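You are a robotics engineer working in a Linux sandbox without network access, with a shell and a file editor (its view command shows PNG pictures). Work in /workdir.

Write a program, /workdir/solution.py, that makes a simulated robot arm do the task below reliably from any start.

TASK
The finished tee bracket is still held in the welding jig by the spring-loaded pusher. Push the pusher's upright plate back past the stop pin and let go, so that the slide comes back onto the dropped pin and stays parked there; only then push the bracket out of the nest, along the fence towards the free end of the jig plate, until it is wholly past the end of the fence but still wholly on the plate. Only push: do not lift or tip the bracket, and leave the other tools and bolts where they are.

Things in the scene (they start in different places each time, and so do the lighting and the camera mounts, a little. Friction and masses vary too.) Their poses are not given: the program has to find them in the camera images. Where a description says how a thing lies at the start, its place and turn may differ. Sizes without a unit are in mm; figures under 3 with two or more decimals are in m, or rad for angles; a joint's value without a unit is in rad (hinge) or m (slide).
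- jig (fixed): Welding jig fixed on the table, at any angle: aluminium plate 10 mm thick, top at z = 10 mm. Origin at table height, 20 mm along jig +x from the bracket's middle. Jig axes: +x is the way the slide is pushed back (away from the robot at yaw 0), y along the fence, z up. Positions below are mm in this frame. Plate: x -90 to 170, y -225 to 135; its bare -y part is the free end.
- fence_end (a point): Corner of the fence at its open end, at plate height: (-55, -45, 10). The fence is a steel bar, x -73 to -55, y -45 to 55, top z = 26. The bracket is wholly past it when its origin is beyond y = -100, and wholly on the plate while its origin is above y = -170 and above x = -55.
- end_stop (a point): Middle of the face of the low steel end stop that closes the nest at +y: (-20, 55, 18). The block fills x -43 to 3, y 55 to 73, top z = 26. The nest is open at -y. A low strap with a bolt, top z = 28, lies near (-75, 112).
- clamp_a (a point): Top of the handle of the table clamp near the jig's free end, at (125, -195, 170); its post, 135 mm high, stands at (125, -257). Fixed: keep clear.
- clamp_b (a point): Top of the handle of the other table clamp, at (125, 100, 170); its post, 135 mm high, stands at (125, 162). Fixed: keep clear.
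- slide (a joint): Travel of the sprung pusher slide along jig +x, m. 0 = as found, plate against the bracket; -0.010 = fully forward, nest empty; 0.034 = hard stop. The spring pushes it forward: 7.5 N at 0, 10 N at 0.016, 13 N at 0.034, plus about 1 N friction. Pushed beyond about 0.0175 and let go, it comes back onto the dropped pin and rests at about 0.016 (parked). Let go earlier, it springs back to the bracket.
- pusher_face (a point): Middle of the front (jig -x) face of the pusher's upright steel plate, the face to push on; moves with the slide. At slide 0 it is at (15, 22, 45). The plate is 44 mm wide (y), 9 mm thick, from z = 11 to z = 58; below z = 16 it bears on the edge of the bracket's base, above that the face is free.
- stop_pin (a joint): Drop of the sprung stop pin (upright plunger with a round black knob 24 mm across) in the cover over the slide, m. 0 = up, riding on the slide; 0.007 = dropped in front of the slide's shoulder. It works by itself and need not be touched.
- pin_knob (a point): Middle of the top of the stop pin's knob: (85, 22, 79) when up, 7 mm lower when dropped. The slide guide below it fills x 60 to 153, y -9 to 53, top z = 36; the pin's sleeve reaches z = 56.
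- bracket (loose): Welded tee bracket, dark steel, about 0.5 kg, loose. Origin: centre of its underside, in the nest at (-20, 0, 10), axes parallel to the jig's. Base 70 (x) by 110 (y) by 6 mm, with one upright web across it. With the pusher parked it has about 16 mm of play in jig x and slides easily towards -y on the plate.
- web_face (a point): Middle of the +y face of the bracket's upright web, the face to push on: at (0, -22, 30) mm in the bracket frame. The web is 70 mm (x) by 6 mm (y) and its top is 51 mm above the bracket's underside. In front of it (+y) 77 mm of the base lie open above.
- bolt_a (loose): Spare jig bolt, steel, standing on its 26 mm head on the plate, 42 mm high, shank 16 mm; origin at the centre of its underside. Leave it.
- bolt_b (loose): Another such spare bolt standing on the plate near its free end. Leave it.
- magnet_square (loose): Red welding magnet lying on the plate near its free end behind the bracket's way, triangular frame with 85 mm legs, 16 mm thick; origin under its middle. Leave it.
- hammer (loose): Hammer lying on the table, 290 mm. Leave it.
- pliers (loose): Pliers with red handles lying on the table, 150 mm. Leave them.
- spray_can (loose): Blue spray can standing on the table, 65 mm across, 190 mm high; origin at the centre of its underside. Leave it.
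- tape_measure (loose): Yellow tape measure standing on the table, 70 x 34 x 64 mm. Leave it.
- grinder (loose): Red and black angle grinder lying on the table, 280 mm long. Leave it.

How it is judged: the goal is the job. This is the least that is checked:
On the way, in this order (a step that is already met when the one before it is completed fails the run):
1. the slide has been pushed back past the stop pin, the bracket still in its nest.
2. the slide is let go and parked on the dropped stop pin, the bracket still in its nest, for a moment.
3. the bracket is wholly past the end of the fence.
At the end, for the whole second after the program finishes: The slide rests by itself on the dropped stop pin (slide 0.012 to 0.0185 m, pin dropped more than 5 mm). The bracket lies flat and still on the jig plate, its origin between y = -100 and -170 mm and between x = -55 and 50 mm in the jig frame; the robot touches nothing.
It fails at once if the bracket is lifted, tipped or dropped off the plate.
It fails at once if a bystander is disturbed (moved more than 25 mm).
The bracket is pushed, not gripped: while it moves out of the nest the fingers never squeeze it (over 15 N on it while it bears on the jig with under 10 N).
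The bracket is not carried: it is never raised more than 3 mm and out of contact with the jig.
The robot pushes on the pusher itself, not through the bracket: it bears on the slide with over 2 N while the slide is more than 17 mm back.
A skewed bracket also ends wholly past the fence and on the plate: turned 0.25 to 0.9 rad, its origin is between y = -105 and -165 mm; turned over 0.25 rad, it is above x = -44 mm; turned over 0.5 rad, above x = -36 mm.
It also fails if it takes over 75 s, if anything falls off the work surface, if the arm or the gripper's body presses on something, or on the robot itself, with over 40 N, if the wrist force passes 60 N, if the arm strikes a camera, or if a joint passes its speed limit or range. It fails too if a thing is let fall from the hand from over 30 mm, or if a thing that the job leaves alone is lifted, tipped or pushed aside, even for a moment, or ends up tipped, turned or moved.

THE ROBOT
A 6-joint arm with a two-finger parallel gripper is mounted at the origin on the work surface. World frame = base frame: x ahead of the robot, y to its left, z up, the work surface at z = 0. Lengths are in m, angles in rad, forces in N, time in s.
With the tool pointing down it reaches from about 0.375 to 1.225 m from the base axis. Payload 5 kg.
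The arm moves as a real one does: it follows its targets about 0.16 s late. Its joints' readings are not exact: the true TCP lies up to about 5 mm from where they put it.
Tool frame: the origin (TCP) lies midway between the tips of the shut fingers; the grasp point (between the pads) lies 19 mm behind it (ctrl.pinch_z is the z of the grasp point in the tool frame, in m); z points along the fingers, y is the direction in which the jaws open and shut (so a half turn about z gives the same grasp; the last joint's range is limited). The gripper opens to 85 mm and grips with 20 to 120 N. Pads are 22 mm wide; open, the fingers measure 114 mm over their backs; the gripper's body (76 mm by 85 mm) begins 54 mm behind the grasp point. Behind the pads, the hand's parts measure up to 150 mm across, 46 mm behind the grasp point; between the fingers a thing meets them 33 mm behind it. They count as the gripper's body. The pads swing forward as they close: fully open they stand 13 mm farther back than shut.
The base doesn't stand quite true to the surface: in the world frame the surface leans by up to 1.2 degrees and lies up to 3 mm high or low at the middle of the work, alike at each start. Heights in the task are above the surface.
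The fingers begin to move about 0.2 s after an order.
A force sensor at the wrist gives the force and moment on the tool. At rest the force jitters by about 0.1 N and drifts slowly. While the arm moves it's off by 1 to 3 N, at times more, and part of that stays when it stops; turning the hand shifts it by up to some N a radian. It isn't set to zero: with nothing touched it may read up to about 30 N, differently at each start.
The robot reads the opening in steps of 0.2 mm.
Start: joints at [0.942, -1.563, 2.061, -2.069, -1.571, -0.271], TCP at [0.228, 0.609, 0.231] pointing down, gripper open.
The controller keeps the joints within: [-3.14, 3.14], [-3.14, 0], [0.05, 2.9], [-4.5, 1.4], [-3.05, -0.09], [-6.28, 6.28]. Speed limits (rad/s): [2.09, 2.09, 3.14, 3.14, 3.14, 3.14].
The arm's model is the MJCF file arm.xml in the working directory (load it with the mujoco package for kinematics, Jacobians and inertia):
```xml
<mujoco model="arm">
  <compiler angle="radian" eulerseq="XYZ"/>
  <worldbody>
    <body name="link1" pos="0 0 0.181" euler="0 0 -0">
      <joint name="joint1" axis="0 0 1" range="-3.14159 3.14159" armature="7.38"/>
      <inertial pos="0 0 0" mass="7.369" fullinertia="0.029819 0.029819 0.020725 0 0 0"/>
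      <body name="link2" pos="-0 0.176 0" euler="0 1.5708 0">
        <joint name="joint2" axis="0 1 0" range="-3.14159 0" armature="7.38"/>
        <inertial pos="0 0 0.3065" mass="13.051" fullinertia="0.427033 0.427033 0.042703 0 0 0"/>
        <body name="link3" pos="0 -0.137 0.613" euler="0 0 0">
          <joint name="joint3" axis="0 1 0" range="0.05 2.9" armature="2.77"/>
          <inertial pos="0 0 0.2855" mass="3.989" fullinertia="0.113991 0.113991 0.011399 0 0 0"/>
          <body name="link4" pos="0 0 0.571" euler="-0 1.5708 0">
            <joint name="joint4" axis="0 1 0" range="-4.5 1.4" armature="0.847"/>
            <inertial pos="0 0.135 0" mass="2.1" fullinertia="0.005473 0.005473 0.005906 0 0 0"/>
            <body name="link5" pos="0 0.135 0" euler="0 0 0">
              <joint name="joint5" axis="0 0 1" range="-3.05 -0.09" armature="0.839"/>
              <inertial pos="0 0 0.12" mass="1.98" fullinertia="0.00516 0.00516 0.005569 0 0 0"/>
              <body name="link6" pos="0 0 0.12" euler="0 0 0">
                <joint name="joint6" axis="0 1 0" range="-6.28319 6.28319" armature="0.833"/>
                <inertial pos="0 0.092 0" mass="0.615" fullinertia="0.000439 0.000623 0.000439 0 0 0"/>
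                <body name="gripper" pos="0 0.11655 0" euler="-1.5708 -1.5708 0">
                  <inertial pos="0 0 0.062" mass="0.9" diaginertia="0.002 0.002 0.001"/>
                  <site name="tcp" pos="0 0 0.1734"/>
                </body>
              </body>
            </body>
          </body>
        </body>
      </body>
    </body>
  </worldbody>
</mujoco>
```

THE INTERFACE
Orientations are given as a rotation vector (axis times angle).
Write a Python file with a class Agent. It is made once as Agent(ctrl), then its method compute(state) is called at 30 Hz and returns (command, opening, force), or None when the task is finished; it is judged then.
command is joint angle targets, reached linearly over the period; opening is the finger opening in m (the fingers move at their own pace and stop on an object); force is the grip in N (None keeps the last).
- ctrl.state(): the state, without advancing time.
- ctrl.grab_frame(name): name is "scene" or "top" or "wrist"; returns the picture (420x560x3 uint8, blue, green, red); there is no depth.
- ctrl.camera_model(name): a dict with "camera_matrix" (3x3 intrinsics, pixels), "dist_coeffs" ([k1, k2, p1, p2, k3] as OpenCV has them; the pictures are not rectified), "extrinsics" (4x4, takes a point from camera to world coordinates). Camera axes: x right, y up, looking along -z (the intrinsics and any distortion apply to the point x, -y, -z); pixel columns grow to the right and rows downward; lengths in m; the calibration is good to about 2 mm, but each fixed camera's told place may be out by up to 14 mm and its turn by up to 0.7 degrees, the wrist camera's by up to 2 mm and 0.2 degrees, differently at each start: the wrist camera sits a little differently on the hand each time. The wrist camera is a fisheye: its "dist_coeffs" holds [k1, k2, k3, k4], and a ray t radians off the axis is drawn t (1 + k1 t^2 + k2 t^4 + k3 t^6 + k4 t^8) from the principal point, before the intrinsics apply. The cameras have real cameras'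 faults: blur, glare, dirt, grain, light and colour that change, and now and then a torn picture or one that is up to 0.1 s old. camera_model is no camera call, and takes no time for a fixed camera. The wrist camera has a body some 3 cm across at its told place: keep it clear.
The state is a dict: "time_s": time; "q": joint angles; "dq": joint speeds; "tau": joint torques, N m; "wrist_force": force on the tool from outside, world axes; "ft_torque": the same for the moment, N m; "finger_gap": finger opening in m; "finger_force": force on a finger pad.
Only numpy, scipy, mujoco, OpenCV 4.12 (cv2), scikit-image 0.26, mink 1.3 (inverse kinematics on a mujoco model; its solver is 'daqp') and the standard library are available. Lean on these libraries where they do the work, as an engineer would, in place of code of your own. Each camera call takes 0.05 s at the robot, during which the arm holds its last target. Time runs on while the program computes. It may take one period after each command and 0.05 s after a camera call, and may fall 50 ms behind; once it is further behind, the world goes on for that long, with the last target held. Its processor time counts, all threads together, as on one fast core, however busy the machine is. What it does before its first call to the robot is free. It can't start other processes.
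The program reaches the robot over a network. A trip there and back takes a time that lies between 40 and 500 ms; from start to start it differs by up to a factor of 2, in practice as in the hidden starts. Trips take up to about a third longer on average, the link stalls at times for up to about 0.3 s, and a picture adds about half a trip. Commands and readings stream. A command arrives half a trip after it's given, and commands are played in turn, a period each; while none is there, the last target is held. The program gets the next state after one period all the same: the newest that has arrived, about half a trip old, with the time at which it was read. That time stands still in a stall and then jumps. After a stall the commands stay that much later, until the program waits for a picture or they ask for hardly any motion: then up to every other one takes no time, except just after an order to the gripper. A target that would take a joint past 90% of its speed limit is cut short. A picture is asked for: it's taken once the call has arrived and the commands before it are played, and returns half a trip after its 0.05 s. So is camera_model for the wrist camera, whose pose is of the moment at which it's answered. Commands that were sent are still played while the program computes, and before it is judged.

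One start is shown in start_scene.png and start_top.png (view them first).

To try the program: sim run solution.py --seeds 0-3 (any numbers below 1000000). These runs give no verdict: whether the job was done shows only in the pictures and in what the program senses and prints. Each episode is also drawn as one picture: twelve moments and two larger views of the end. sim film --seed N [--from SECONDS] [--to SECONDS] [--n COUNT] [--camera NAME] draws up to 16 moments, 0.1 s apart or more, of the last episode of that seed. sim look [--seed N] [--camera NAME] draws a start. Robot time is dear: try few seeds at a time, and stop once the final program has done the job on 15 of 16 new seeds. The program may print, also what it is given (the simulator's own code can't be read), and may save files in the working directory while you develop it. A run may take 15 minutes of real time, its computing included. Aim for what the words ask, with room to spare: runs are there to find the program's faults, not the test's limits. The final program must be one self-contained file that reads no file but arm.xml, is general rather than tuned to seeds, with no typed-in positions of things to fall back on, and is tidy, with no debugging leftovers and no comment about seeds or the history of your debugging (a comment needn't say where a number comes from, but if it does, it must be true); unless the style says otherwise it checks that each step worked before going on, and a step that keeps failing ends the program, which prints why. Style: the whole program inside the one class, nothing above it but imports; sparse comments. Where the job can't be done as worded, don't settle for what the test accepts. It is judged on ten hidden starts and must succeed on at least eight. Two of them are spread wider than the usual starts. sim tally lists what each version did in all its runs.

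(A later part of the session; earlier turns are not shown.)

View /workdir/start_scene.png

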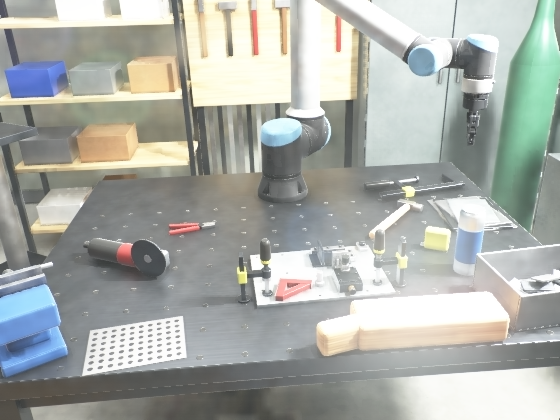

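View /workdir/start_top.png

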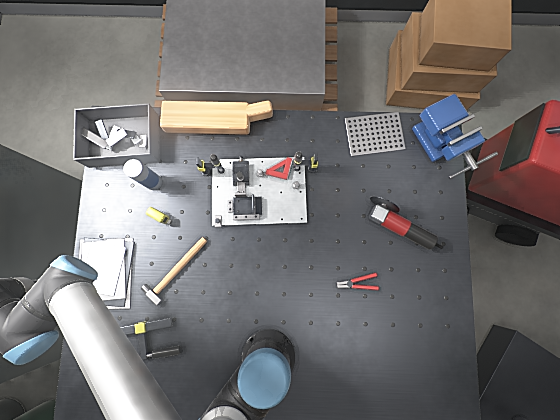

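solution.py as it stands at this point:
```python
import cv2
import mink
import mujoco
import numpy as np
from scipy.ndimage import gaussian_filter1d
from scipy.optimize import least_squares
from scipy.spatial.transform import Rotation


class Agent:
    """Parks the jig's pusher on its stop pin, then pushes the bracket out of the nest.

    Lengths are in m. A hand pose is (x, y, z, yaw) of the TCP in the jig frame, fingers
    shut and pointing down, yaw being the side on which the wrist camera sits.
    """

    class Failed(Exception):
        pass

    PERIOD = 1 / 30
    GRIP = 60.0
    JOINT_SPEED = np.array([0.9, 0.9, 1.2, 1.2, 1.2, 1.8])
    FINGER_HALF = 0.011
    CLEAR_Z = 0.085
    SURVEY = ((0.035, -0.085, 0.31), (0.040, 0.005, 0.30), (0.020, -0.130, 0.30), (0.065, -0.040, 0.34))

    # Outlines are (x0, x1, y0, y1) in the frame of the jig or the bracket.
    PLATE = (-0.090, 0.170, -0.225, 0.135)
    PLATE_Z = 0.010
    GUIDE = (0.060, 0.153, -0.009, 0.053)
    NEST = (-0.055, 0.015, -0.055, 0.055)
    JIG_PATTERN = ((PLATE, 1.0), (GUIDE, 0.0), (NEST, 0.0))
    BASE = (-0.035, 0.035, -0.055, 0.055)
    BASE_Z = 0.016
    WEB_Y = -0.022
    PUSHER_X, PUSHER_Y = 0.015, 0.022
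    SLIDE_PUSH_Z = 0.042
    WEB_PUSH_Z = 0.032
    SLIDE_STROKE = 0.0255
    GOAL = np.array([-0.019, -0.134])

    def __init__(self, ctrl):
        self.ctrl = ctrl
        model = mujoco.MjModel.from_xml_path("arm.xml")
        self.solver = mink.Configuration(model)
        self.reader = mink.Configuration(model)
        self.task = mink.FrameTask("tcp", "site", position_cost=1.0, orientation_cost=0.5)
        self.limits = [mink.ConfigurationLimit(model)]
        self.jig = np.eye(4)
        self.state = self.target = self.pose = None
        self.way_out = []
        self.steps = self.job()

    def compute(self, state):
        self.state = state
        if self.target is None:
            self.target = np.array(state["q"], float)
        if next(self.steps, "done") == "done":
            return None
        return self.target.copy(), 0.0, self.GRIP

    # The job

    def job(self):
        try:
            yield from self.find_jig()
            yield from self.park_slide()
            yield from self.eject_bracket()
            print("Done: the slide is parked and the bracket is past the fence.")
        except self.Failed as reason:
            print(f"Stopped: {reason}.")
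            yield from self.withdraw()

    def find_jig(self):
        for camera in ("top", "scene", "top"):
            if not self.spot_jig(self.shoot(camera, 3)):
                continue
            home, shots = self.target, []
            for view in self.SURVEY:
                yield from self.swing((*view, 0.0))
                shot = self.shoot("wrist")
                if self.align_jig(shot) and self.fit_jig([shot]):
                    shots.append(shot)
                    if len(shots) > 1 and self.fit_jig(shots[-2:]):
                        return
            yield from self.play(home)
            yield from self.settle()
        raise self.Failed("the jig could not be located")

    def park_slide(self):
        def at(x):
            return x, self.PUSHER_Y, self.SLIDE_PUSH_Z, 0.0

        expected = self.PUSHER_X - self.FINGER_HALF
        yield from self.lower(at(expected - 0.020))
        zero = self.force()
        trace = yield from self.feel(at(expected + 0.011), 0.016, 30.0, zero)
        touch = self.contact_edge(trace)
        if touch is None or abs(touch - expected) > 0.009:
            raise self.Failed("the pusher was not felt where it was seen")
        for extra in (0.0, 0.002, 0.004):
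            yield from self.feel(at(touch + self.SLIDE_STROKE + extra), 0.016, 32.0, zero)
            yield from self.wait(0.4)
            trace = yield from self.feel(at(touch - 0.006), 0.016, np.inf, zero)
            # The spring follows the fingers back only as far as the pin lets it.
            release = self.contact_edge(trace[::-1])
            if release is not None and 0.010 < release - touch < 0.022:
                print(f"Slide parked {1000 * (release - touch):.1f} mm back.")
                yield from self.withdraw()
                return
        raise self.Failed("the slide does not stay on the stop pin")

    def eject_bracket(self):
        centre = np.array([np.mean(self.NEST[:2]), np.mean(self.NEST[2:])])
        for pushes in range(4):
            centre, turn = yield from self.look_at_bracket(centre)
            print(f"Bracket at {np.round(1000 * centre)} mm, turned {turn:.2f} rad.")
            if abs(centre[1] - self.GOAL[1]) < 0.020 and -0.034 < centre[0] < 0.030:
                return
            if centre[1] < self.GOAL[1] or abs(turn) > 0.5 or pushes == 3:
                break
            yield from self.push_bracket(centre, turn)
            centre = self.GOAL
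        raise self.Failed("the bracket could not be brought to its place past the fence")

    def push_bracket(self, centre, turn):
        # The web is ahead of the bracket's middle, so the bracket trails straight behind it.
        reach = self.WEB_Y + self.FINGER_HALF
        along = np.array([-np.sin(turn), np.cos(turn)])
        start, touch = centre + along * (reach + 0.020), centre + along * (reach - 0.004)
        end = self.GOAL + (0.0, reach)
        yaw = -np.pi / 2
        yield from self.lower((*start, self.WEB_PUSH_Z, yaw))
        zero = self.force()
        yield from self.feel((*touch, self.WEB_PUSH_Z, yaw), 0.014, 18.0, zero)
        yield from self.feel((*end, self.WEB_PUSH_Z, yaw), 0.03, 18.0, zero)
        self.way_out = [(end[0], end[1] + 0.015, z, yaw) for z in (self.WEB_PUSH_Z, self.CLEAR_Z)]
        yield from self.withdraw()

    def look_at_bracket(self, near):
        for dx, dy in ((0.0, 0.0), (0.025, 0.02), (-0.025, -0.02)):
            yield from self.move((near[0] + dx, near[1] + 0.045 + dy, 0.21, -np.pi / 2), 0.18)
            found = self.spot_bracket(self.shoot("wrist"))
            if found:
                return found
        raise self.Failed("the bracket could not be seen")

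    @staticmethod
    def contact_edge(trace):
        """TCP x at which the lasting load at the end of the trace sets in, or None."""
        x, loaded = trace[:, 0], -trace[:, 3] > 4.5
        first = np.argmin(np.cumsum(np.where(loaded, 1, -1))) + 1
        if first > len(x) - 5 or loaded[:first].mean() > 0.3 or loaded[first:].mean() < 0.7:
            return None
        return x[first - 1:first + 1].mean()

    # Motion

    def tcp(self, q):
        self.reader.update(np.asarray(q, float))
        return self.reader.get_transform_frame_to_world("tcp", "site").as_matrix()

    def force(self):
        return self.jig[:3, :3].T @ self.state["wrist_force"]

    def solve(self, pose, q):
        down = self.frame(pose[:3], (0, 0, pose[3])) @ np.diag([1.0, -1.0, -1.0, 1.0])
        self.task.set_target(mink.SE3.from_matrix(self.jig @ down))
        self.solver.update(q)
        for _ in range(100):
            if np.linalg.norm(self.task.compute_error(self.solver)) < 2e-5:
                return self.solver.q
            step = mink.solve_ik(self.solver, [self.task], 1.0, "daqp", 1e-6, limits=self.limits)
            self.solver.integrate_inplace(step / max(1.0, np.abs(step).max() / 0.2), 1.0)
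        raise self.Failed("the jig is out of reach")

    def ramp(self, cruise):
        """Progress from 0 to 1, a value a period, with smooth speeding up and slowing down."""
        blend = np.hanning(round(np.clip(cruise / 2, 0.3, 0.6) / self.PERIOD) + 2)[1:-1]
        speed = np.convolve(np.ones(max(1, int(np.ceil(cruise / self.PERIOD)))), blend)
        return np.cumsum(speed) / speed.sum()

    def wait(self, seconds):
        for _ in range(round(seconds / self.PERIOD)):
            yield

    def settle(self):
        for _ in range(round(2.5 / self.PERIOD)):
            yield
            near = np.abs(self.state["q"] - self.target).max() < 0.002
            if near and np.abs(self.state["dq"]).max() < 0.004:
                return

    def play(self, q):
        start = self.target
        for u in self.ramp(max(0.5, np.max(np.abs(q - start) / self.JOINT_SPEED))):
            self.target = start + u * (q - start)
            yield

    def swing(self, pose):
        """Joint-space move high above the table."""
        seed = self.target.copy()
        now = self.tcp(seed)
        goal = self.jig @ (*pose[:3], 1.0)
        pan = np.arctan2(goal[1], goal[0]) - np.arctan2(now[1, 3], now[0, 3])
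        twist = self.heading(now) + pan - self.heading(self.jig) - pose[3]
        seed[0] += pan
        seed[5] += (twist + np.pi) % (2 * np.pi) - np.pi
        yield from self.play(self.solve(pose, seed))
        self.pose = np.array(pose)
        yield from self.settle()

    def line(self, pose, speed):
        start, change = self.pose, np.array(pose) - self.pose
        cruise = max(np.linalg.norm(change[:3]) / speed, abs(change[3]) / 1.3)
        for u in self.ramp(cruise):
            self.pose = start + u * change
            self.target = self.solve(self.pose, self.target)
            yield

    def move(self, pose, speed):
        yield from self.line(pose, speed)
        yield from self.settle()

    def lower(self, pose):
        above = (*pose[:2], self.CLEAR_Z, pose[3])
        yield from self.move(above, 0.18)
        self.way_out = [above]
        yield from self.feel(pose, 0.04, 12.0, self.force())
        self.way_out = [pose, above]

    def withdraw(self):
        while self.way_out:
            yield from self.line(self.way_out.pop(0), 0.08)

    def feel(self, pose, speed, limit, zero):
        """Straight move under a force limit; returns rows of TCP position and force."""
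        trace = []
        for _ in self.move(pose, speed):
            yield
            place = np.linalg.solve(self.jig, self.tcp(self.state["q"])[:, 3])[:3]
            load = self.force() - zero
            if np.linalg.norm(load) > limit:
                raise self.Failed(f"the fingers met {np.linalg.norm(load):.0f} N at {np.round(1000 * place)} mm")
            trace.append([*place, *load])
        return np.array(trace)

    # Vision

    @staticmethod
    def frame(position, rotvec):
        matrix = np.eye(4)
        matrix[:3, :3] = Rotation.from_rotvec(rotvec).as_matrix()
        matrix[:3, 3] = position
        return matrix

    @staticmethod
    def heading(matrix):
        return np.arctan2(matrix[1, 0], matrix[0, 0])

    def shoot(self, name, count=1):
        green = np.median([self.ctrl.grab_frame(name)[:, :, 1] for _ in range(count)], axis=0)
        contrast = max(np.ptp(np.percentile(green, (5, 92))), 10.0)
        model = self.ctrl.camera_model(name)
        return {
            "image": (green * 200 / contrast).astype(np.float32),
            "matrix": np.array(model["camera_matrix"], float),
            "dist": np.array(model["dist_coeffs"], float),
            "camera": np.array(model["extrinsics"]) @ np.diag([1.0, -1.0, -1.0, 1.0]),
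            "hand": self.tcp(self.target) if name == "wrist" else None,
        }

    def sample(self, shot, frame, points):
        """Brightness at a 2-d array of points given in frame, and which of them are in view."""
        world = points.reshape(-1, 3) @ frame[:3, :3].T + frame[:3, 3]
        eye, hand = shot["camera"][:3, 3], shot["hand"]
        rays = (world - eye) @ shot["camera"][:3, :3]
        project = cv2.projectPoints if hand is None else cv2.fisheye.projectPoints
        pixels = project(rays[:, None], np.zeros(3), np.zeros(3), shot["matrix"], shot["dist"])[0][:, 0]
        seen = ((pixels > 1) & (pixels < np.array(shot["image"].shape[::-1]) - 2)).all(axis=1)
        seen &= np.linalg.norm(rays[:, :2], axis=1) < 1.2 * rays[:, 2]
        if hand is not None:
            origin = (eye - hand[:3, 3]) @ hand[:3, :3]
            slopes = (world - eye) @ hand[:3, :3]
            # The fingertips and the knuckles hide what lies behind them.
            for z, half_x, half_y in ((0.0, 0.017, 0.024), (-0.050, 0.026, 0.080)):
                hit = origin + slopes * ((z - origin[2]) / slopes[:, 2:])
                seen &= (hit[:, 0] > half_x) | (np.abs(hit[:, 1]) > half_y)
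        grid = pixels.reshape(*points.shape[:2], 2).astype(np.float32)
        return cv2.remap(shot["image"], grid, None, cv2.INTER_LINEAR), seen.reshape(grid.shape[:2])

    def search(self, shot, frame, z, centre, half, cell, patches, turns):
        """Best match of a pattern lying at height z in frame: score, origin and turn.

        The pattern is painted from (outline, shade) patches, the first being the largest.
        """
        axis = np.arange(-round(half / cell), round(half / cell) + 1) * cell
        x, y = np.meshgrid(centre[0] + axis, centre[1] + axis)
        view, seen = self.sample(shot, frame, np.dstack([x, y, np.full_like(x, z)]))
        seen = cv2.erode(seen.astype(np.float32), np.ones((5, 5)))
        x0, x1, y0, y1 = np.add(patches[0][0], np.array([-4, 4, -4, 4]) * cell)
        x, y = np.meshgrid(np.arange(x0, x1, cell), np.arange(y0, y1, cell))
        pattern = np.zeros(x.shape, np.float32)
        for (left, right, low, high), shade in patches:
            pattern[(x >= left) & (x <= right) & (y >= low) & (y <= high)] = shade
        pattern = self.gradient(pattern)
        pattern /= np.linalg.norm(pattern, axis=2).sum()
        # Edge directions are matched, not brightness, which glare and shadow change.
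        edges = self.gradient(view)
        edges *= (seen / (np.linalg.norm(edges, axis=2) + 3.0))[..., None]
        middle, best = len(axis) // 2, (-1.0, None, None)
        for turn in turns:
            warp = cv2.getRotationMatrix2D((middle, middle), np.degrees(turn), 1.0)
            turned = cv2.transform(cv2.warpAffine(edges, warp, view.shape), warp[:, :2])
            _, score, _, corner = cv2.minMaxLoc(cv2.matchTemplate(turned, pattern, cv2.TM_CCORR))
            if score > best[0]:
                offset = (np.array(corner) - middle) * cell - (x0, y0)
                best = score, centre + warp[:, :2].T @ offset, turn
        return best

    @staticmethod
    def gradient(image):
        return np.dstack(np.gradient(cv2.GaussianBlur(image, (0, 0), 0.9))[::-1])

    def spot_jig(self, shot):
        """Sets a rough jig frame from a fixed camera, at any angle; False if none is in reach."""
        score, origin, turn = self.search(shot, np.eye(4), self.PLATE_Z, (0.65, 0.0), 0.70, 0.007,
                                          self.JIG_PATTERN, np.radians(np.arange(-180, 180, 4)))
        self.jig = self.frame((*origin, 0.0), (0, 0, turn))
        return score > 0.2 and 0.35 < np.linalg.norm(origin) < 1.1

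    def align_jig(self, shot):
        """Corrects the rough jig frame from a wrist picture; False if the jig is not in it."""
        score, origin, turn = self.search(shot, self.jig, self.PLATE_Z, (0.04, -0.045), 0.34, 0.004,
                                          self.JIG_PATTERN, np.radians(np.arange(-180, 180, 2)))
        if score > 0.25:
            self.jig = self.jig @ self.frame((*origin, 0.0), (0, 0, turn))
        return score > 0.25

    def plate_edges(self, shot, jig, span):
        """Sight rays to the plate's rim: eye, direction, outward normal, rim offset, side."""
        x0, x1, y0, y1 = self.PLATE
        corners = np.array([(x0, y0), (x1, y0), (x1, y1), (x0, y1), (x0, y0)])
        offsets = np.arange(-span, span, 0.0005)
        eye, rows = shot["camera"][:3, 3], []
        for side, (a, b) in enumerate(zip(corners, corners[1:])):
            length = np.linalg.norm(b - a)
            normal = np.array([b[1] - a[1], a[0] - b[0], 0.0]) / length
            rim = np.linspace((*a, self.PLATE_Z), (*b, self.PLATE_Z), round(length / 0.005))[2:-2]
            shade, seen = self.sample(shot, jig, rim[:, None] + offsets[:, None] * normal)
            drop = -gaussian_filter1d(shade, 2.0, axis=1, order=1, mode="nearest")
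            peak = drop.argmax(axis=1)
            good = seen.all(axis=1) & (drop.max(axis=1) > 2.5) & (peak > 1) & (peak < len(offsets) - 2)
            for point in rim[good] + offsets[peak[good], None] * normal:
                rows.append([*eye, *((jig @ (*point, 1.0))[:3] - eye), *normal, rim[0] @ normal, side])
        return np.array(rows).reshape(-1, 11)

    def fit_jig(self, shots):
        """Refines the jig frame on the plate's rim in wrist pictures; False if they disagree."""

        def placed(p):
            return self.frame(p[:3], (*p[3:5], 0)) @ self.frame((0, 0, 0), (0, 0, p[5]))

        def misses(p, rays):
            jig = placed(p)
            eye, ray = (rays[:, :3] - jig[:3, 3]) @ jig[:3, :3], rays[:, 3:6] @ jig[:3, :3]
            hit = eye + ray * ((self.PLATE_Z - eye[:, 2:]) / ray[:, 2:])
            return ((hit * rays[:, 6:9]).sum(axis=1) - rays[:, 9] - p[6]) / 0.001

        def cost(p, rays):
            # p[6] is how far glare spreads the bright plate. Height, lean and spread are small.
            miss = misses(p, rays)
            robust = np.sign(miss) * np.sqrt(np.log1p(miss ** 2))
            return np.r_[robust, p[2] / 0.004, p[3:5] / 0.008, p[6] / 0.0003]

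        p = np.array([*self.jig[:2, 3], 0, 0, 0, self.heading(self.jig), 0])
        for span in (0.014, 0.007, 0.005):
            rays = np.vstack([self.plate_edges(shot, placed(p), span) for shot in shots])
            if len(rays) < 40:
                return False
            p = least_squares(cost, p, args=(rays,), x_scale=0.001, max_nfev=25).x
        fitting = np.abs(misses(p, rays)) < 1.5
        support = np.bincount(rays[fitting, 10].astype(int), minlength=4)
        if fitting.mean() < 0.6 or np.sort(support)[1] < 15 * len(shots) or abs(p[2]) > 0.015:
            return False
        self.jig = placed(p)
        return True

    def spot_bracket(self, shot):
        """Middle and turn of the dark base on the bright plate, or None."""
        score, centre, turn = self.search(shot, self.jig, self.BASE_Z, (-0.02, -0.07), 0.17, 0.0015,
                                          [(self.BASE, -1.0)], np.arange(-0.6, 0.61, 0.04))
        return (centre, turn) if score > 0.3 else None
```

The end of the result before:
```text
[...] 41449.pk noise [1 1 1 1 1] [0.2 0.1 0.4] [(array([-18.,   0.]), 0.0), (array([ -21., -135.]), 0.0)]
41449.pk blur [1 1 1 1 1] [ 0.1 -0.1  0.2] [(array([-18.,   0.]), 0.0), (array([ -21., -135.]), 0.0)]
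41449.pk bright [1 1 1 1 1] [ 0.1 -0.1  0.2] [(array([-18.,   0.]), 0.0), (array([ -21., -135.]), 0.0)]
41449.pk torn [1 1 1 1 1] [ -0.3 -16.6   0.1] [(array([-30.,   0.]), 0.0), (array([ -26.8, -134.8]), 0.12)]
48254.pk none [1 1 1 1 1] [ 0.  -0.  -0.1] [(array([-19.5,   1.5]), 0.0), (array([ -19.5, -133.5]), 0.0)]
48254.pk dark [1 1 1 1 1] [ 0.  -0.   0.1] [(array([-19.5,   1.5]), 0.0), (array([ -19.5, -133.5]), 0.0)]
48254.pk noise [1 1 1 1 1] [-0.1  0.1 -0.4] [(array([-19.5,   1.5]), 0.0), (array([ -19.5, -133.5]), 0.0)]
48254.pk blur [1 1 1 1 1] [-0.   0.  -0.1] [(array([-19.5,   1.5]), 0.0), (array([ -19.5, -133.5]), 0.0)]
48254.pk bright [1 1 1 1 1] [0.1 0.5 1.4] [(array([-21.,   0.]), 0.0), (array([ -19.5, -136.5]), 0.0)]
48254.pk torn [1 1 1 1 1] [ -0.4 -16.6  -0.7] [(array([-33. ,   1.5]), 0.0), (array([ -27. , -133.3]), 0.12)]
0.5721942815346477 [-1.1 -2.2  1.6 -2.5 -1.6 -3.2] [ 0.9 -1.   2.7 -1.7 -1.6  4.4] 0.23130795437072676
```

```bash
cd /workdir; python - <<'E'
s=open('solution.py').read()
s=s.replace('''            home, shots = self.target, []
''','''            home, earlier = self.target, []
''').replace('''                if self.align_jig(shot) and self.fit_jig([shot]):
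                    shots.append(shot)
                    if len(shots) > 1 and self.fit_jig(shots[-2:]):
                        return
''','''                if not (self.align_jig(shot) and self.fit_jig([shot])):
                    continue
                for other, origin in earlier:
                    if np.linalg.norm(origin - self.jig[:3, 3]) < 0.006 and self.fit_jig([other, shot]):
                        return
                earlier.append((shot, self.jig[:3, 3]))
''').replace('self.spot_bracket(self.shoot("wrist"))','self.spot_bracket(self.shoot("wrist", 3))')
s=s.replace('''The pattern is painted from (outline, shade) patches, the first being the largest.''','''The pattern is painted on black from (outline, shade) patches, the largest first.''')
s=s.replace('''False if they disagree."""

''','''False if it fits badly."""
''').replace('''        pass

    PERIOD''','''        pass

    PERIOD''')
open('solution.py','w').write(s)
E
cat solution.py; sim run solution.py --seeds 100-103
```

```text
import cv2
import mink
import mujoco
import numpy as np
from scipy.ndimage import gaussian_filter1d
from scipy.optimize import least_squares
from scipy.spatial.transform import Rotation


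class Agent:
    """Parks the jig's pusher on its stop pin, then pushes the bracket out of the nest.

    Lengths are in m. A hand pose is (x, y, z, yaw) of the TCP in the jig frame, fingers
    shut and pointing down, yaw being the side on which the wrist camera sits.
    """

    class Failed(Exception):
        pass

    PERIOD = 1 / 30
    GRIP = 60.0
    JOINT_SPEED = np.array([0.9, 0.9, 1.2, 1.2, 1.2, 1.8])
    FINGER_HALF = 0.011
    CLEAR_Z = 0.085
    SURVEY = ((0.035, -0.085, 0.31), (0.040, 0.005, 0.30), (0.020, -0.130, 0.30), (0.065, -0.040, 0.34))

    # Outlines are (x0, x1, y0, y1) in the frame of the jig or the bracket.
    PLATE = (-0.090, 0.170, -0.225, 0.135)
    PLATE_Z = 0.010
    GUIDE = (0.060, 0.153, -0.009, 0.053)
    NEST = (-0.055, 0.015, -0.055, 0.055)
    JIG_PATTERN = ((PLATE, 1.0), (GUIDE, 0.0), (NEST, 0.0))
    BASE = (-0.035, 0.035, -0.055, 0.055)
    BASE_Z = 0.016
    WEB_Y = -0.022
    PUSHER_X, PUSHER_Y = 0.015, 0.022
    SLIDE_PUSH_Z = 0.042
    WEB_PUSH_Z = 0.032
    SLIDE_STROKE = 0.0255
    GOAL = np.array([-0.019, -0.134])

    def __init__(self, ctrl):
        self.ctrl = ctrl
        model = mujoco.MjModel.from_xml_path("arm.xml")
        self.solver = mink.Configuration(model)
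        self.reader = mink.Configuration(model)
        self.task = mink.FrameTask("tcp", "site", position_cost=1.0, orientation_cost=0.5)
        self.limits = [mink.ConfigurationLimit(model)]
        self.jig = np.eye(4)
        self.state = self.target = self.pose = None
        self.way_out = []
        self.steps = self.job()

    def compute(self, state):
        self.state = state
        if self.target is None:
            self.target = np.array(state["q"], float)
        if next(self.steps, "done") == "done":
            return None
        return self.target.copy(), 0.0, self.GRIP

    # The job

    def job(self):
        try:
            yield from self.find_jig()
            yield from self.park_slide()
            yield from self.eject_bracket()
            print("Done: the slide is parked and the bracket is past the fence.")
        except self.Failed as reason:
            print(f"Stopped: {reason}.")
            yield from self.withdraw()

    def find_jig(self):
        for camera in ("top", "scene", "top"):
            if not self.spot_jig(self.shoot(camera, 3)):
                continue
            home, earlier = self.target, []
            for view in self.SURVEY:
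                yield from self.swing((*view, 0.0))
                shot = self.shoot("wrist")
                if not (self.align_jig(shot) and self.fit_jig([shot])):
                    continue
                for other, origin in earlier:
                    if np.linalg.norm(origin - self.jig[:3, 3]) < 0.006 and self.fit_jig([other, shot]):
                        return
                earlier.append((shot, self.jig[:3, 3]))
            yield from self.play(home)
            yield from self.settle()
        raise self.Failed("the jig could not be located")

    def park_slide(self):
        def at(x):
            return x, self.PUSHER_Y, self.SLIDE_PUSH_Z, 0.0

        expected = self.PUSHER_X - self.FINGER_HALF
        yield from self.lower(at(expected - 0.020))
        zero = self.force()
        trace = yield from self.feel(at(expected + 0.011), 0.016, 30.0, zero)
        touch = self.contact_edge(trace)
        if touch is None or abs(touch - expected) > 0.009:
            raise self.Failed("the pusher was not felt where it was seen")
        for extra in (0.0, 0.002, 0.004):
            yield from self.feel(at(touch + self.SLIDE_STROKE + extra), 0.016, 32.0, zero)
            yield from self.wait(0.4)
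            trace = yield from self.feel(at(touch - 0.006), 0.016, np.inf, zero)
            # The spring follows the fingers back only as far as the pin lets it.
            release = self.contact_edge(trace[::-1])
            if release is not None and 0.010 < release - touch < 0.022:
                print(f"Slide parked {1000 * (release - touch):.1f} mm back.")
                yield from self.withdraw()
                return
        raise self.Failed("the slide does not stay on the stop pin")

    def eject_bracket(self):
        centre = np.array([np.mean(self.NEST[:2]), np.mean(self.NEST[2:])])
        for pushes in range(4):
            centre, turn = yield from self.look_at_bracket(centre)
            print(f"Bracket at {np.round(1000 * centre)} mm, turned {turn:.2f} rad.")
            if abs(centre[1] - self.GOAL[1]) < 0.020 and -0.034 < centre[0] < 0.030:
                return
            if centre[1] < self.GOAL[1] or abs(turn) > 0.5 or pushes == 3:
                break
            yield from self.push_bracket(centre, turn)
            centre = self.GOAL
        raise self.Failed("the bracket could not be brought to its place past the fence")

    def push_bracket(self, centre, turn):
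        # The web is ahead of the bracket's middle, so the bracket trails straight behind it.
        reach = self.WEB_Y + self.FINGER_HALF
        along = np.array([-np.sin(turn), np.cos(turn)])
        start, touch = centre + along * (reach + 0.020), centre + along * (reach - 0.004)
        end = self.GOAL + (0.0, reach)
        yaw = -np.pi / 2
        yield from self.lower((*start, self.WEB_PUSH_Z, yaw))
        zero = self.force()
        yield from self.feel((*touch, self.WEB_PUSH_Z, yaw), 0.014, 18.0, zero)
        yield from self.feel((*end, self.WEB_PUSH_Z, yaw), 0.03, 18.0, zero)
        self.way_out = [(end[0], end[1] + 0.015, z, yaw) for z in (self.WEB_PUSH_Z, self.CLEAR_Z)]
        yield from self.withdraw()

    def look_at_bracket(self, near):
        for dx, dy in ((0.0, 0.0), (0.025, 0.02), (-0.025, -0.02)):
            yield from self.move((near[0] + dx, near[1] + 0.045 + dy, 0.21, -np.pi / 2), 0.18)
            found = self.spot_bracket(self.shoot("wrist", 3))
            if found:
                return found
        raise self.Failed("the bracket could not be seen")

    @staticmethod
    def contact_edge(trace):
        """TCP x at which the lasting load at the end of the trace sets in, or None."""
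        x, loaded = trace[:, 0], -trace[:, 3] > 4.5
        first = np.argmin(np.cumsum(np.where(loaded, 1, -1))) + 1
        if first > len(x) - 5 or loaded[:first].mean() > 0.3 or loaded[first:].mean() < 0.7:
            return None
        return x[first - 1:first + 1].mean()

    # Motion

    def tcp(self, q):
        self.reader.update(np.asarray(q, float))
        return self.reader.get_transform_frame_to_world("tcp", "site").as_matrix()

    def force(self):
        return self.jig[:3, :3].T @ self.state["wrist_force"]

    def solve(self, pose, q):
        down = self.frame(pose[:3], (0, 0, pose[3])) @ np.diag([1.0, -1.0, -1.0, 1.0])
        self.task.set_target(mink.SE3.from_matrix(self.jig @ down))
        self.solver.update(q)
        for _ in range(100):
            if np.linalg.norm(self.task.compute_error(self.solver)) < 2e-5:
                return self.solver.q
            step = mink.solve_ik(self.solver, [self.task], 1.0, "daqp", 1e-6, limits=self.limits)
            self.solver.integrate_inplace(step / max(1.0, np.abs(step).max() / 0.2), 1.0)
        raise self.Failed("the jig is out of reach")

    def ramp(self, cruise):
        """Progress from 0 to 1, a value a period, with smooth speeding up and slowing down."""
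        blend = np.hanning(round(np.clip(cruise / 2, 0.3, 0.6) / self.PERIOD) + 2)[1:-1]
        speed = np.convolve(np.ones(max(1, int(np.ceil(cruise / self.PERIOD)))), blend)
        return np.cumsum(speed) / speed.sum()

    def wait(self, seconds):
        for _ in range(round(seconds / self.PERIOD)):
            yield

    def settle(self):
        for _ in range(round(2.5 / self.PERIOD)):
            yield
            near = np.abs(self.state["q"] - self.target).max() < 0.002
            if near and np.abs(self.state["dq"]).max() < 0.004:
                return

    def play(self, q):
        start = self.target
        for u in self.ramp(max(0.5, np.max(np.abs(q - start) / self.JOINT_SPEED))):
            self.target = start + u * (q - start)
            yield

    def swing(self, pose):
        """Joint-space move high above the table."""
        seed = self.target.copy()
        now = self.tcp(seed)
        goal = self.jig @ (*pose[:3], 1.0)
        pan = np.arctan2(goal[1], goal[0]) - np.arctan2(now[1, 3], now[0, 3])
        twist = self.heading(now) + pan - self.heading(self.jig) - pose[3]
        seed[0] += pan
        seed[5] += (twist + np.pi) % (2 * np.pi) - np.pi
        yield from self.play(self.solve(pose, seed))
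        self.pose = np.array(pose)
        yield from self.settle()

    def line(self, pose, speed):
        start, change = self.pose, np.array(pose) - self.pose
        cruise = max(np.linalg.norm(change[:3]) / speed, abs(change[3]) / 1.3)
        for u in self.ramp(cruise):
            self.pose = start + u * change
            self.target = self.solve(self.pose, self.target)
            yield

    def move(self, pose, speed):
        yield from self.line(pose, speed)
        yield from self.settle()

    def lower(self, pose):
        above = (*pose[:2], self.CLEAR_Z, pose[3])
        yield from self.move(above, 0.18)
        self.way_out = [above]
        yield from self.feel(pose, 0.04, 12.0, self.force())
        self.way_out = [pose, above]

    def withdraw(self):
        while self.way_out:
            yield from self.line(self.way_out.pop(0), 0.08)

    def feel(self, pose, speed, limit, zero):
        """Straight move under a force limit; returns rows of TCP position and force."""
        trace = []
        for _ in self.move(pose, speed):
            yield
            place = np.linalg.solve(self.jig, self.tcp(self.state["q"])[:, 3])[:3]
            load = self.force() - zero
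            if np.linalg.norm(load) > limit:
                raise self.Failed(f"the fingers met {np.linalg.norm(load):.0f} N at {np.round(1000 * place)} mm")
            trace.append([*place, *load])
        return np.array(trace)

    # Vision

    @staticmethod
    def frame(position, rotvec):
        matrix = np.eye(4)
        matrix[:3, :3] = Rotation.from_rotvec(rotvec).as_matrix()
        matrix[:3, 3] = position
        return matrix

    @staticmethod
    def heading(matrix):
        return np.arctan2(matrix[1, 0], matrix[0, 0])

    def shoot(self, name, count=1):
        green = np.median([self.ctrl.grab_frame(name)[:, :, 1] for _ in range(count)], axis=0)
        contrast = max(np.ptp(np.percentile(green, (5, 92))), 10.0)
        model = self.ctrl.camera_model(name)
        return {
            "image": (green * 200 / contrast).astype(np.float32),
            "matrix": np.array(model["camera_matrix"], float),
            "dist": np.array(model["dist_coeffs"], float),
            "camera": np.array(model["extrinsics"]) @ np.diag([1.0, -1.0, -1.0, 1.0]),
            "hand": self.tcp(self.target) if name == "wrist" else None,
        }

    def sample(self, shot, frame, points):
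        """Brightness at a 2-d array of points given in frame, and which of them are in view."""
        world = points.reshape(-1, 3) @ frame[:3, :3].T + frame[:3, 3]
        eye, hand = shot["camera"][:3, 3], shot["hand"]
        rays = (world - eye) @ shot["camera"][:3, :3]
        project = cv2.projectPoints if hand is None else cv2.fisheye.projectPoints
        pixels = project(rays[:, None], np.zeros(3), np.zeros(3), shot["matrix"], shot["dist"])[0][:, 0]
        seen = ((pixels > 1) & (pixels < np.array(shot["image"].shape[::-1]) - 2)).all(axis=1)
        seen &= np.linalg.norm(rays[:, :2], axis=1) < 1.2 * rays[:, 2]
        if hand is not None:
            origin = (eye - hand[:3, 3]) @ hand[:3, :3]
            slopes = (world - eye) @ hand[:3, :3]
            # The fingertips and the knuckles hide what lies behind them.
            for z, half_x, half_y in ((0.0, 0.017, 0.024), (-0.050, 0.026, 0.080)):
                hit = origin + slopes * ((z - origin[2]) / slopes[:, 2:])
                seen &= (hit[:, 0] > half_x) | (np.abs(hit[:, 1]) > half_y)
        grid = pixels.reshape(*points.shape[:2], 2).astype(np.float32)
        return cv2.remap(shot["image"], grid, None, cv2.INTER_LINEAR), seen.reshape(grid.shape[:2])

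    def search(self, shot, frame, z, centre, half, cell, patches, turns):
        """Best match of a pattern lying at height z in frame: score, origin and turn.

        The pattern is painted on black from (outline, shade) patches, the largest first.
        """
        axis = np.arange(-round(half / cell), round(half / cell) + 1) * cell
        x, y = np.meshgrid(centre[0] + axis, centre[1] + axis)
        view, seen = self.sample(shot, frame, np.dstack([x, y, np.full_like(x, z)]))
        seen = cv2.erode(seen.astype(np.float32), np.ones((5, 5)))
        x0, x1, y0, y1 = np.add(patches[0][0], np.array([-4, 4, -4, 4]) * cell)
        x, y = np.meshgrid(np.arange(x0, x1, cell), np.arange(y0, y1, cell))
        pattern = np.zeros(x.shape, np.float32)
        for (left, right, low, high), shade in patches:
            pattern[(x >= left) & (x <= right) & (y >= low) & (y <= high)] = shade
        pattern = self.gradient(pattern)
        pattern /= np.linalg.norm(pattern, axis=2).sum()
        # Edge directions are matched, not brightness, which glare and shadow change.
        edges = self.gradient(view)
        edges *= (seen / (np.linalg.norm(edges, axis=2) + 3.0))[..., None]
        middle, best = len(axis) // 2, (-1.0, None, None)
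        for turn in turns:
            warp = cv2.getRotationMatrix2D((middle, middle), np.degrees(turn), 1.0)
            turned = cv2.transform(cv2.warpAffine(edges, warp, view.shape), warp[:, :2])
            _, score, _, corner = cv2.minMaxLoc(cv2.matchTemplate(turned, pattern, cv2.TM_CCORR))
            if score > best[0]:
                offset = (np.array(corner) - middle) * cell - (x0, y0)
                best = score, centre + warp[:, :2].T @ offset, turn
        return best

    @staticmethod
    def gradient(image):
        return np.dstack(np.gradient(cv2.GaussianBlur(image, (0, 0), 0.9))[::-1])

    def spot_jig(self, shot):
        """Sets a rough jig frame from a fixed camera, at any angle; False if none is in reach."""
        score, origin, turn = self.search(shot, np.eye(4), self.PLATE_Z, (0.65, 0.0), 0.70, 0.007,
                                          self.JIG_PATTERN, np.radians(np.arange(-180, 180, 4)))
        self.jig = self.frame((*origin, 0.0), (0, 0, turn))
        return score > 0.2 and 0.35 < np.linalg.norm(origin) < 1.1

    def align_jig(self, shot):
        """Corrects the rough jig frame from a wrist picture; False if the jig is not in it."""
        score, origin, turn = self.search(shot, self.jig, self.PLATE_Z, (0.04, -0.045), 0.34, 0.004,
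                                          self.JIG_PATTERN, np.radians(np.arange(-180, 180, 2)))
        if score > 0.25:
            self.jig = self.jig @ self.frame((*origin, 0.0), (0, 0, turn))
        return score > 0.25

    def plate_edges(self, shot, jig, span):
        """Sight rays to the plate's rim: eye, direction, outward normal, rim offset, side."""
        x0, x1, y0, y1 = self.PLATE
        corners = np.array([(x0, y0), (x1, y0), (x1, y1), (x0, y1), (x0, y0)])
        offsets = np.arange(-span, span, 0.0005)
        eye, rows = shot["camera"][:3, 3], []
        for side, (a, b) in enumerate(zip(corners, corners[1:])):
            length = np.linalg.norm(b - a)
            normal = np.array([b[1] - a[1], a[0] - b[0], 0.0]) / length
            rim = np.linspace((*a, self.PLATE_Z), (*b, self.PLATE_Z), round(length / 0.005))[2:-2]
            shade, seen = self.sample(shot, jig, rim[:, None] + offsets[:, None] * normal)
            drop = -gaussian_filter1d(shade, 2.0, axis=1, order=1, mode="nearest")
            peak = drop.argmax(axis=1)
            good = seen.all(axis=1) & (drop.max(axis=1) > 2.5) & (peak > 1) & (peak < len(offsets) - 2)
            for point in rim[good] + offsets[peak[good], None] * normal:
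                rows.append([*eye, *((jig @ (*point, 1.0))[:3] - eye), *normal, rim[0] @ normal, side])
        return np.array(rows).reshape(-1, 11)

    def fit_jig(self, shots):
        """Refines the jig frame on the plate's rim in wrist pictures; False if it fits badly."""
        def placed(p):
            return self.frame(p[:3], (*p[3:5], 0)) @ self.frame((0, 0, 0), (0, 0, p[5]))

        def misses(p, rays):
            jig = placed(p)
            eye, ray = (rays[:, :3] - jig[:3, 3]) @ jig[:3, :3], rays[:, 3:6] @ jig[:3, :3]
            hit = eye + ray * ((self.PLATE_Z - eye[:, 2:]) / ray[:, 2:])
            return ((hit * rays[:, 6:9]).sum(axis=1) - rays[:, 9] - p[6]) / 0.001

        def cost(p, rays):
            # p[6] is how far glare spreads the bright plate. Height, lean and spread are small.
            miss = misses(p, rays)
            robust = np.sign(miss) * np.sqrt(np.log1p(miss ** 2))
            return np.r_[robust, p[2] / 0.004, p[3:5] / 0.008, p[6] / 0.0003]

        p = np.array([*self.jig[:2, 3], 0, 0, 0, self.heading(self.jig), 0])
        for span in (0.014, 0.007, 0.005):
            rays = np.vstack([self.plate_edges(shot, placed(p), span) for shot in shots])
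            if len(rays) < 40:
                return False
            p = least_squares(cost, p, args=(rays,), x_scale=0.001, max_nfev=25).x
        fitting = np.abs(misses(p, rays)) < 1.5
        support = np.bincount(rays[fitting, 10].astype(int), minlength=4)
        if fitting.mean() < 0.6 or np.sort(support)[1] < 15 * len(shots) or abs(p[2]) > 0.015:
            return False
        self.jig = placed(p)
        return True

    def spot_bracket(self, shot):
        """Middle and turn of the dark base on the bright plate, or None."""
        score, centre, turn = self.search(shot, self.jig, self.BASE_Z, (-0.02, -0.07), 0.17, 0.0015,
                                          [(self.BASE, -1.0)], np.arange(-0.6, 0.61, 0.04))
        return (centre, turn) if score > 0.3 else None
seed 100: ran (40.36 s, 1.12 s of it while the program computed)
  peaks (forces smoothed over 0.04 s; joint_speed as a share of its limit): {'wrist_N': 16.59, 'joint_speed': 0.42}
  printed:
    Slide parked 16.2 mm back.
    Bracket at [-20.   1.] mm, turned 0.00 rad.
    Bracket at [ -18. -135.] mm, turned 0.00 rad.
    Done: the slide is parked and the bracket is past the fence.
seed 101: ran (44.61 s, 1.32 s of it while the program computed)
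  peaks (forces smoothed over 0.04 s; joint_speed as a share of its limit): {'wrist_N': 16.7, 'joint_speed': 0.43}
  printed:
    Slide parked 16.2 mm back.
    Bracket at [-20.   1.] mm, turned 0.00 rad.
    Bracket at [ -18. -134.] mm, turned 0.00 rad.
    Done: the slide is parked and the bracket is past the fence.
seed 102: ran (40.2 s, 1.12 s of it while the program computed)
  peaks (forces smoothed over 0.04 s; joint_speed as a share of its limit): {'wrist_N': 16.65, 'joint_speed': 0.42}
  printed:
    Slide parked 15.7 mm back.
    Bracket at [-21.   0.] mm, turned 0.00 rad.
    Bracket at [ -18. -136.] mm, turned 0.00 rad.
    Done: the slide is parked and the bracket is past the fence.
seed 103: ran (44.66 s, 1.45 s of it while the program computed)
  peaks (forces smoothed over 0.04 s; joint_speed as a share of its limit): {'wrist_N': 18.06, 'joint_speed': 0.42}
  printed:
    Slide parked 15.7 mm back.
    Bracket at [-21.   1.] mm, turned 0.00 rad.
    Bracket at [ -18. -134.] mm, turned 0.00 rad.
    Done: the slide is parked and the bracket is past the fence.
seed 100 drawn, picture: /workdir/pics/film_10_100.png
seed 101 drawn, picture: /workdir/pics/film_10_101.png
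seed 102 drawn, picture: /workdir/pics/film_10_102.png
seed 103 drawn, picture: /workdir/pics/film_10_103.png
4 run
```

```bash
cd /workdir; for r in 104-107 108-111 112-115; do sim run solution.py --seeds $r | grep -v -e drawn -e printed: | sed 's/(forces smoothed.*limit)//' | tee out.txt; grep -q Stopped out.txt && break; done; python -c "
import cv2,glob,numpy as np
im=[cv2.resize(cv2.imread(glob.glob(f'pics/film_*_{s}.png')[0])[675:,:600],(440,330),interpolation=cv2.INTER_AREA) for s in range(100,116)]
im=[np.clip(i*(220/np.percentile(i,95)),0,255).astype(np.uint8) for i in im]
cv2.imwrite('m.png',np.vstack([np.hstack(im[i:i+4]) for i in range(0,16,4)]))"
```

View /workdir/m.png

```text
seed 104: ran (41.37 s, 1.35 s of it while the program computed)
  peaks : {'wrist_N': 17.15, 'joint_speed': 0.42}
    Slide parked 16.3 mm back.
    Bracket at [-20.   1.] mm, turned 0.00 rad.
    Bracket at [ -19. -134.] mm, turned 0.00 rad.
    Done: the slide is parked and the bracket is past the fence.
seed 105: ran (40.15 s, 1.41 s of it while the program computed)
  peaks : {'wrist_N': 16.32, 'joint_speed': 0.42}
    Slide parked 16.1 mm back.
    Bracket at [-23.   0.] mm, turned 0.00 rad.
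    Bracket at [ -18. -136.] mm, turned 0.00 rad.
    Done: the slide is parked and the bracket is past the fence.
seed 106: ran (42.27 s, 1.21 s of it while the program computed)
  peaks : {'wrist_N': 16.63, 'joint_speed': 0.43}
    Slide parked 16.2 mm back.
    Bracket at [-21.  -2.] mm, turned 0.00 rad.
    Bracket at [ -19. -135.] mm, turned 0.00 rad.
    Done: the slide is parked and the bracket is past the fence.
seed 107: ran (41.06 s, 1.32 s of it while the program computed)
  peaks : {'wrist_N': 17.61, 'joint_speed': 0.43}
    Slide parked 15.7 mm back.
    Bracket at [-21.   0.] mm, turned 0.00 rad.
    Bracket at [ -18. -135.] mm, turned 0.00 rad.
    Done: the slide is parked and the bracket is past the fence.
4 run
seed 108: ran (42.55 s, 1.32 s of it while the program computed)
  peaks : {'wrist_N': 16.26, 'joint_speed': 0.43}
    Slide parked 16.2 mm back.
    Bracket at [-20.   1.] mm, turned 0.00 rad.
    Bracket at [ -18. -134.] mm, turned 0.00 rad.
    Done: the slide is parked and the bracket is past the fence.
seed 109: ran (42.18 s, 1.48 s of it while the program computed)
  peaks : {'wrist_N': 16.26, 'joint_speed': 0.42}
    Slide parked 15.8 mm back.
    Bracket at [-24.   1.] mm, turned 0.00 rad.
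    Bracket at [ -19. -136.] mm, turned 0.00 rad.
    Done: the slide is parked and the bracket is past the fence.
seed 110: ran (41.13 s, 1.41 s of it while the program computed)
  peaks : {'wrist_N': 16.46, 'joint_speed': 0.42}
    Slide parked 15.9 mm back.
    Bracket at [-21.   0.] mm, turned 0.00 rad.
    Bracket at [ -18. -135.] mm, turned 0.00 rad.
    Done: the slide is parked and the bracket is past the fence.
seed 111: ran (44.23 s, 1.38 s of it while the program computed)
  peaks : {'wrist_N': 17.44, 'joint_speed': 0.43}
    Slide parked 15.9 mm back.
    Bracket at [-21.   0.] mm, turned 0.00 rad.
    Bracket at [ -18. -135.] mm, turned 0.00 rad.
    Done: the slide is parked and the bracket is past the fence.
4 run
seed 112: ran (40.68 s, 1.08 s of it while the program computed)
  peaks : {'wrist_N': 17.91, 'joint_speed': 0.43}
    Slide parked 15.9 mm back.
    Bracket at [-21.   0.] mm, turned 0.00 rad.
    Bracket at [ -19. -136.] mm, turned 0.00 rad.
    Done: the slide is parked and the bracket is past the fence.
seed 113: ran (40.18 s, 1.21 s of it while the program computed)
  peaks : {'wrist_N': 16.22, 'joint_speed': 0.43}
    Slide parked 16.2 mm back.
    Bracket at [-24.  -2.] mm, turned 0.00 rad.
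    Bracket at [ -18. -138.] mm, turned 0.00 rad.
    Done: the slide is parked and the bracket is past the fence.
seed 114: ran (43.39 s, 1.57 s of it while the program computed)
  peaks : {'wrist_N': 16.79, 'joint_speed': 0.43}
    Slide parked 15.9 mm back.
    Bracket at [-20.   0.] mm, turned 0.00 rad.
    Bracket at [ -21. -135.] mm, turned 0.00 rad.
    Done: the slide is parked and the bracket is past the fence.
seed 115: ran (40.72 s, 1.17 s of it while the program computed)
  peaks : {'wrist_N': 16.14, 'joint_speed': 0.43}
    Slide parked 15.8 mm back.
    Bracket at [-23.  -2.] mm, turned 0.00 rad.
    Bracket at [ -18. -136.] mm, turned 0.00 rad.
    Done: the slide is parked and the bracket is past the fence.
4 run
```

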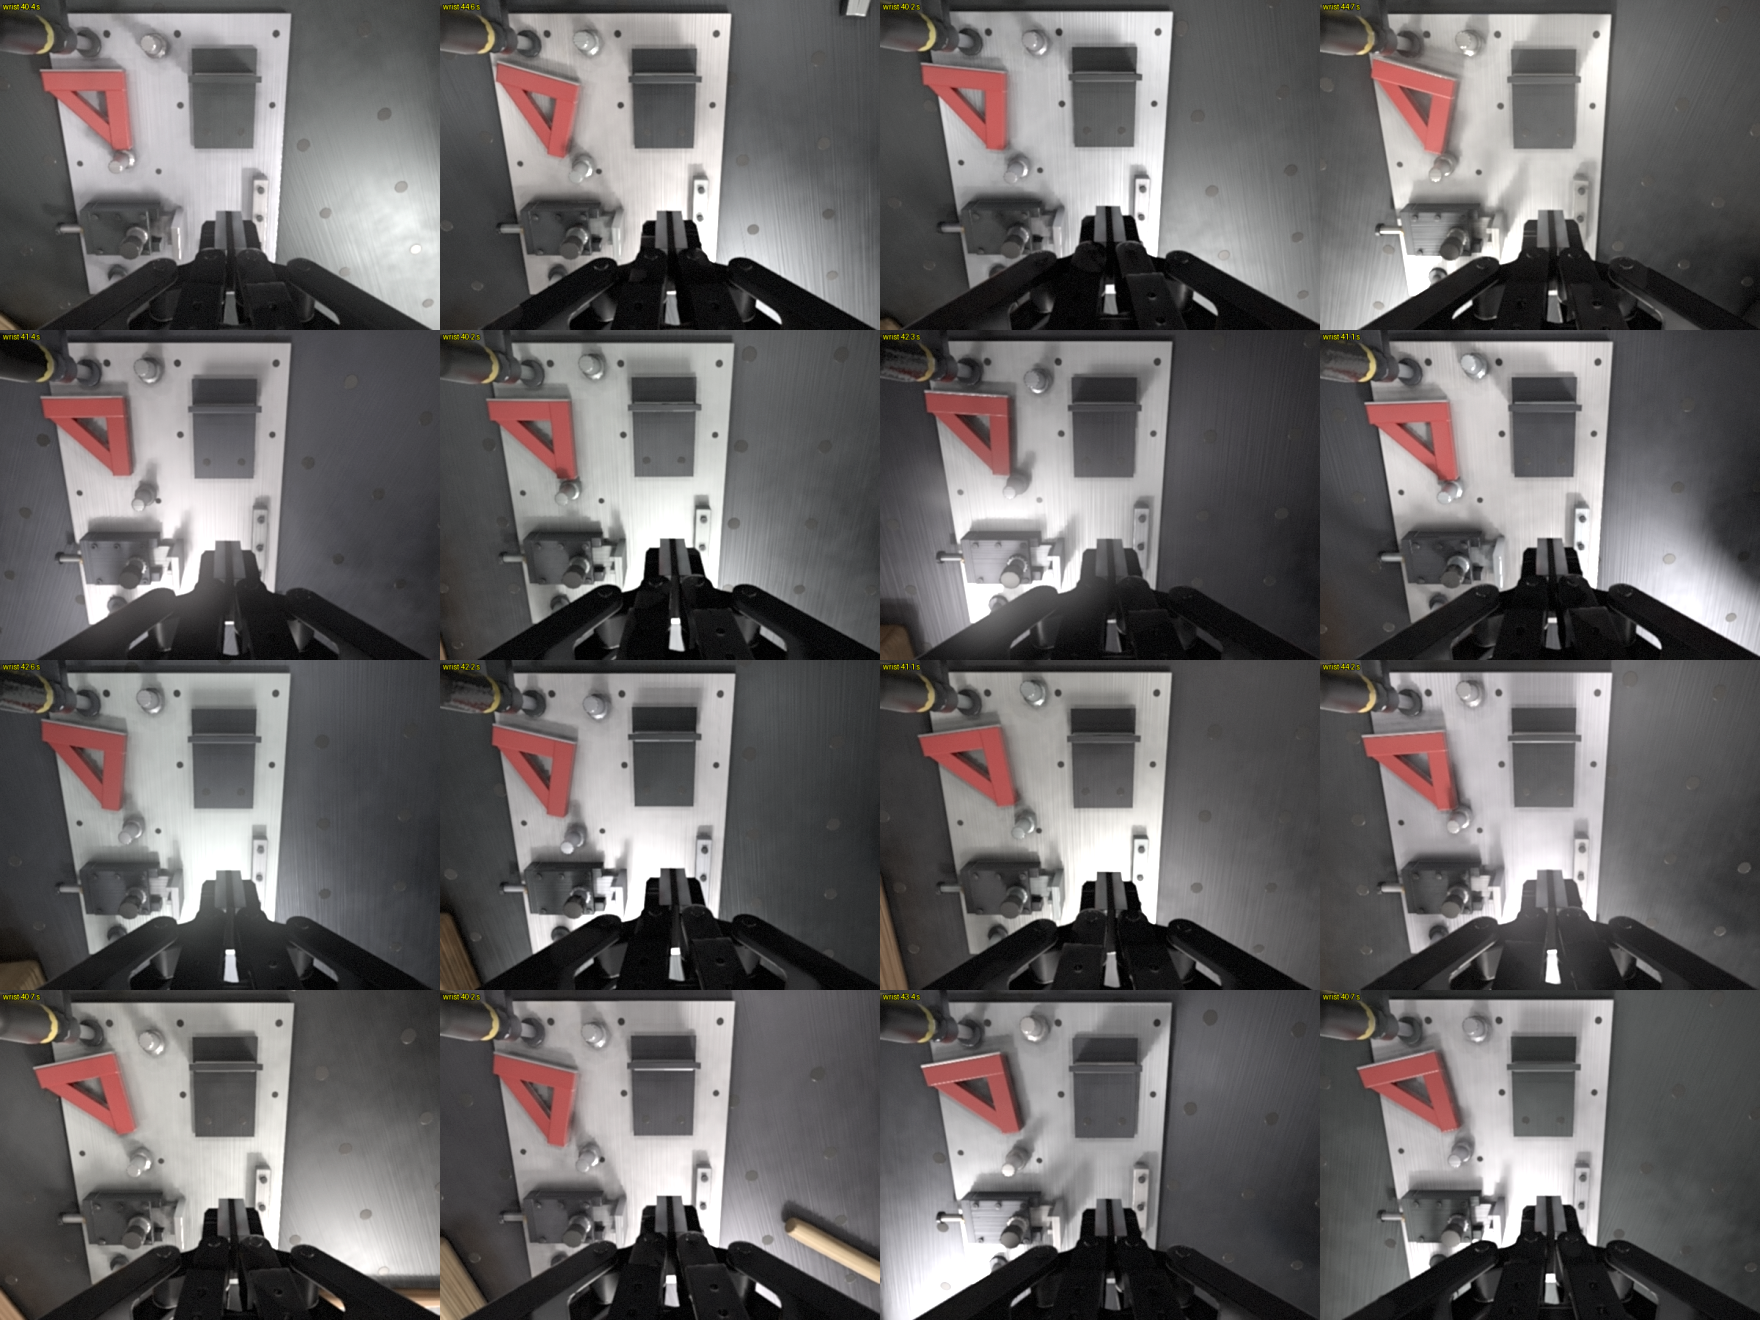

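```bash
cd /workdir; sim tally; rm -rf probe.py dev.py log_tail.py show.py t1.py t2.py t3.py out.txt m.png data __pycache__; ls
```

```text
version 1, probe.py: 1 runs, on seeds 0; peak wrist force 1 N, highest fall 0 mm, largest shift of a thing to be left alone 0 mm
version 2, dev.py: 1 runs, on seeds 0; peak wrist force 17 N, highest fall 0 mm, largest shift of a thing to be left alone 0 mm
version 3, dev.py: 4 runs, on seeds 1-2,11,18; peak wrist force 18 N, highest fall 0 mm, largest shift of a thing to be left alone 0 mm
version 4, solution.py as it stands: 16 runs, on seeds 100-115; peak wrist force 18 N, highest fall 0 mm, largest shift of a thing to be left alone 0 mm
arm.xml
pics
solution.py
start_scene.png
start_top.png
```

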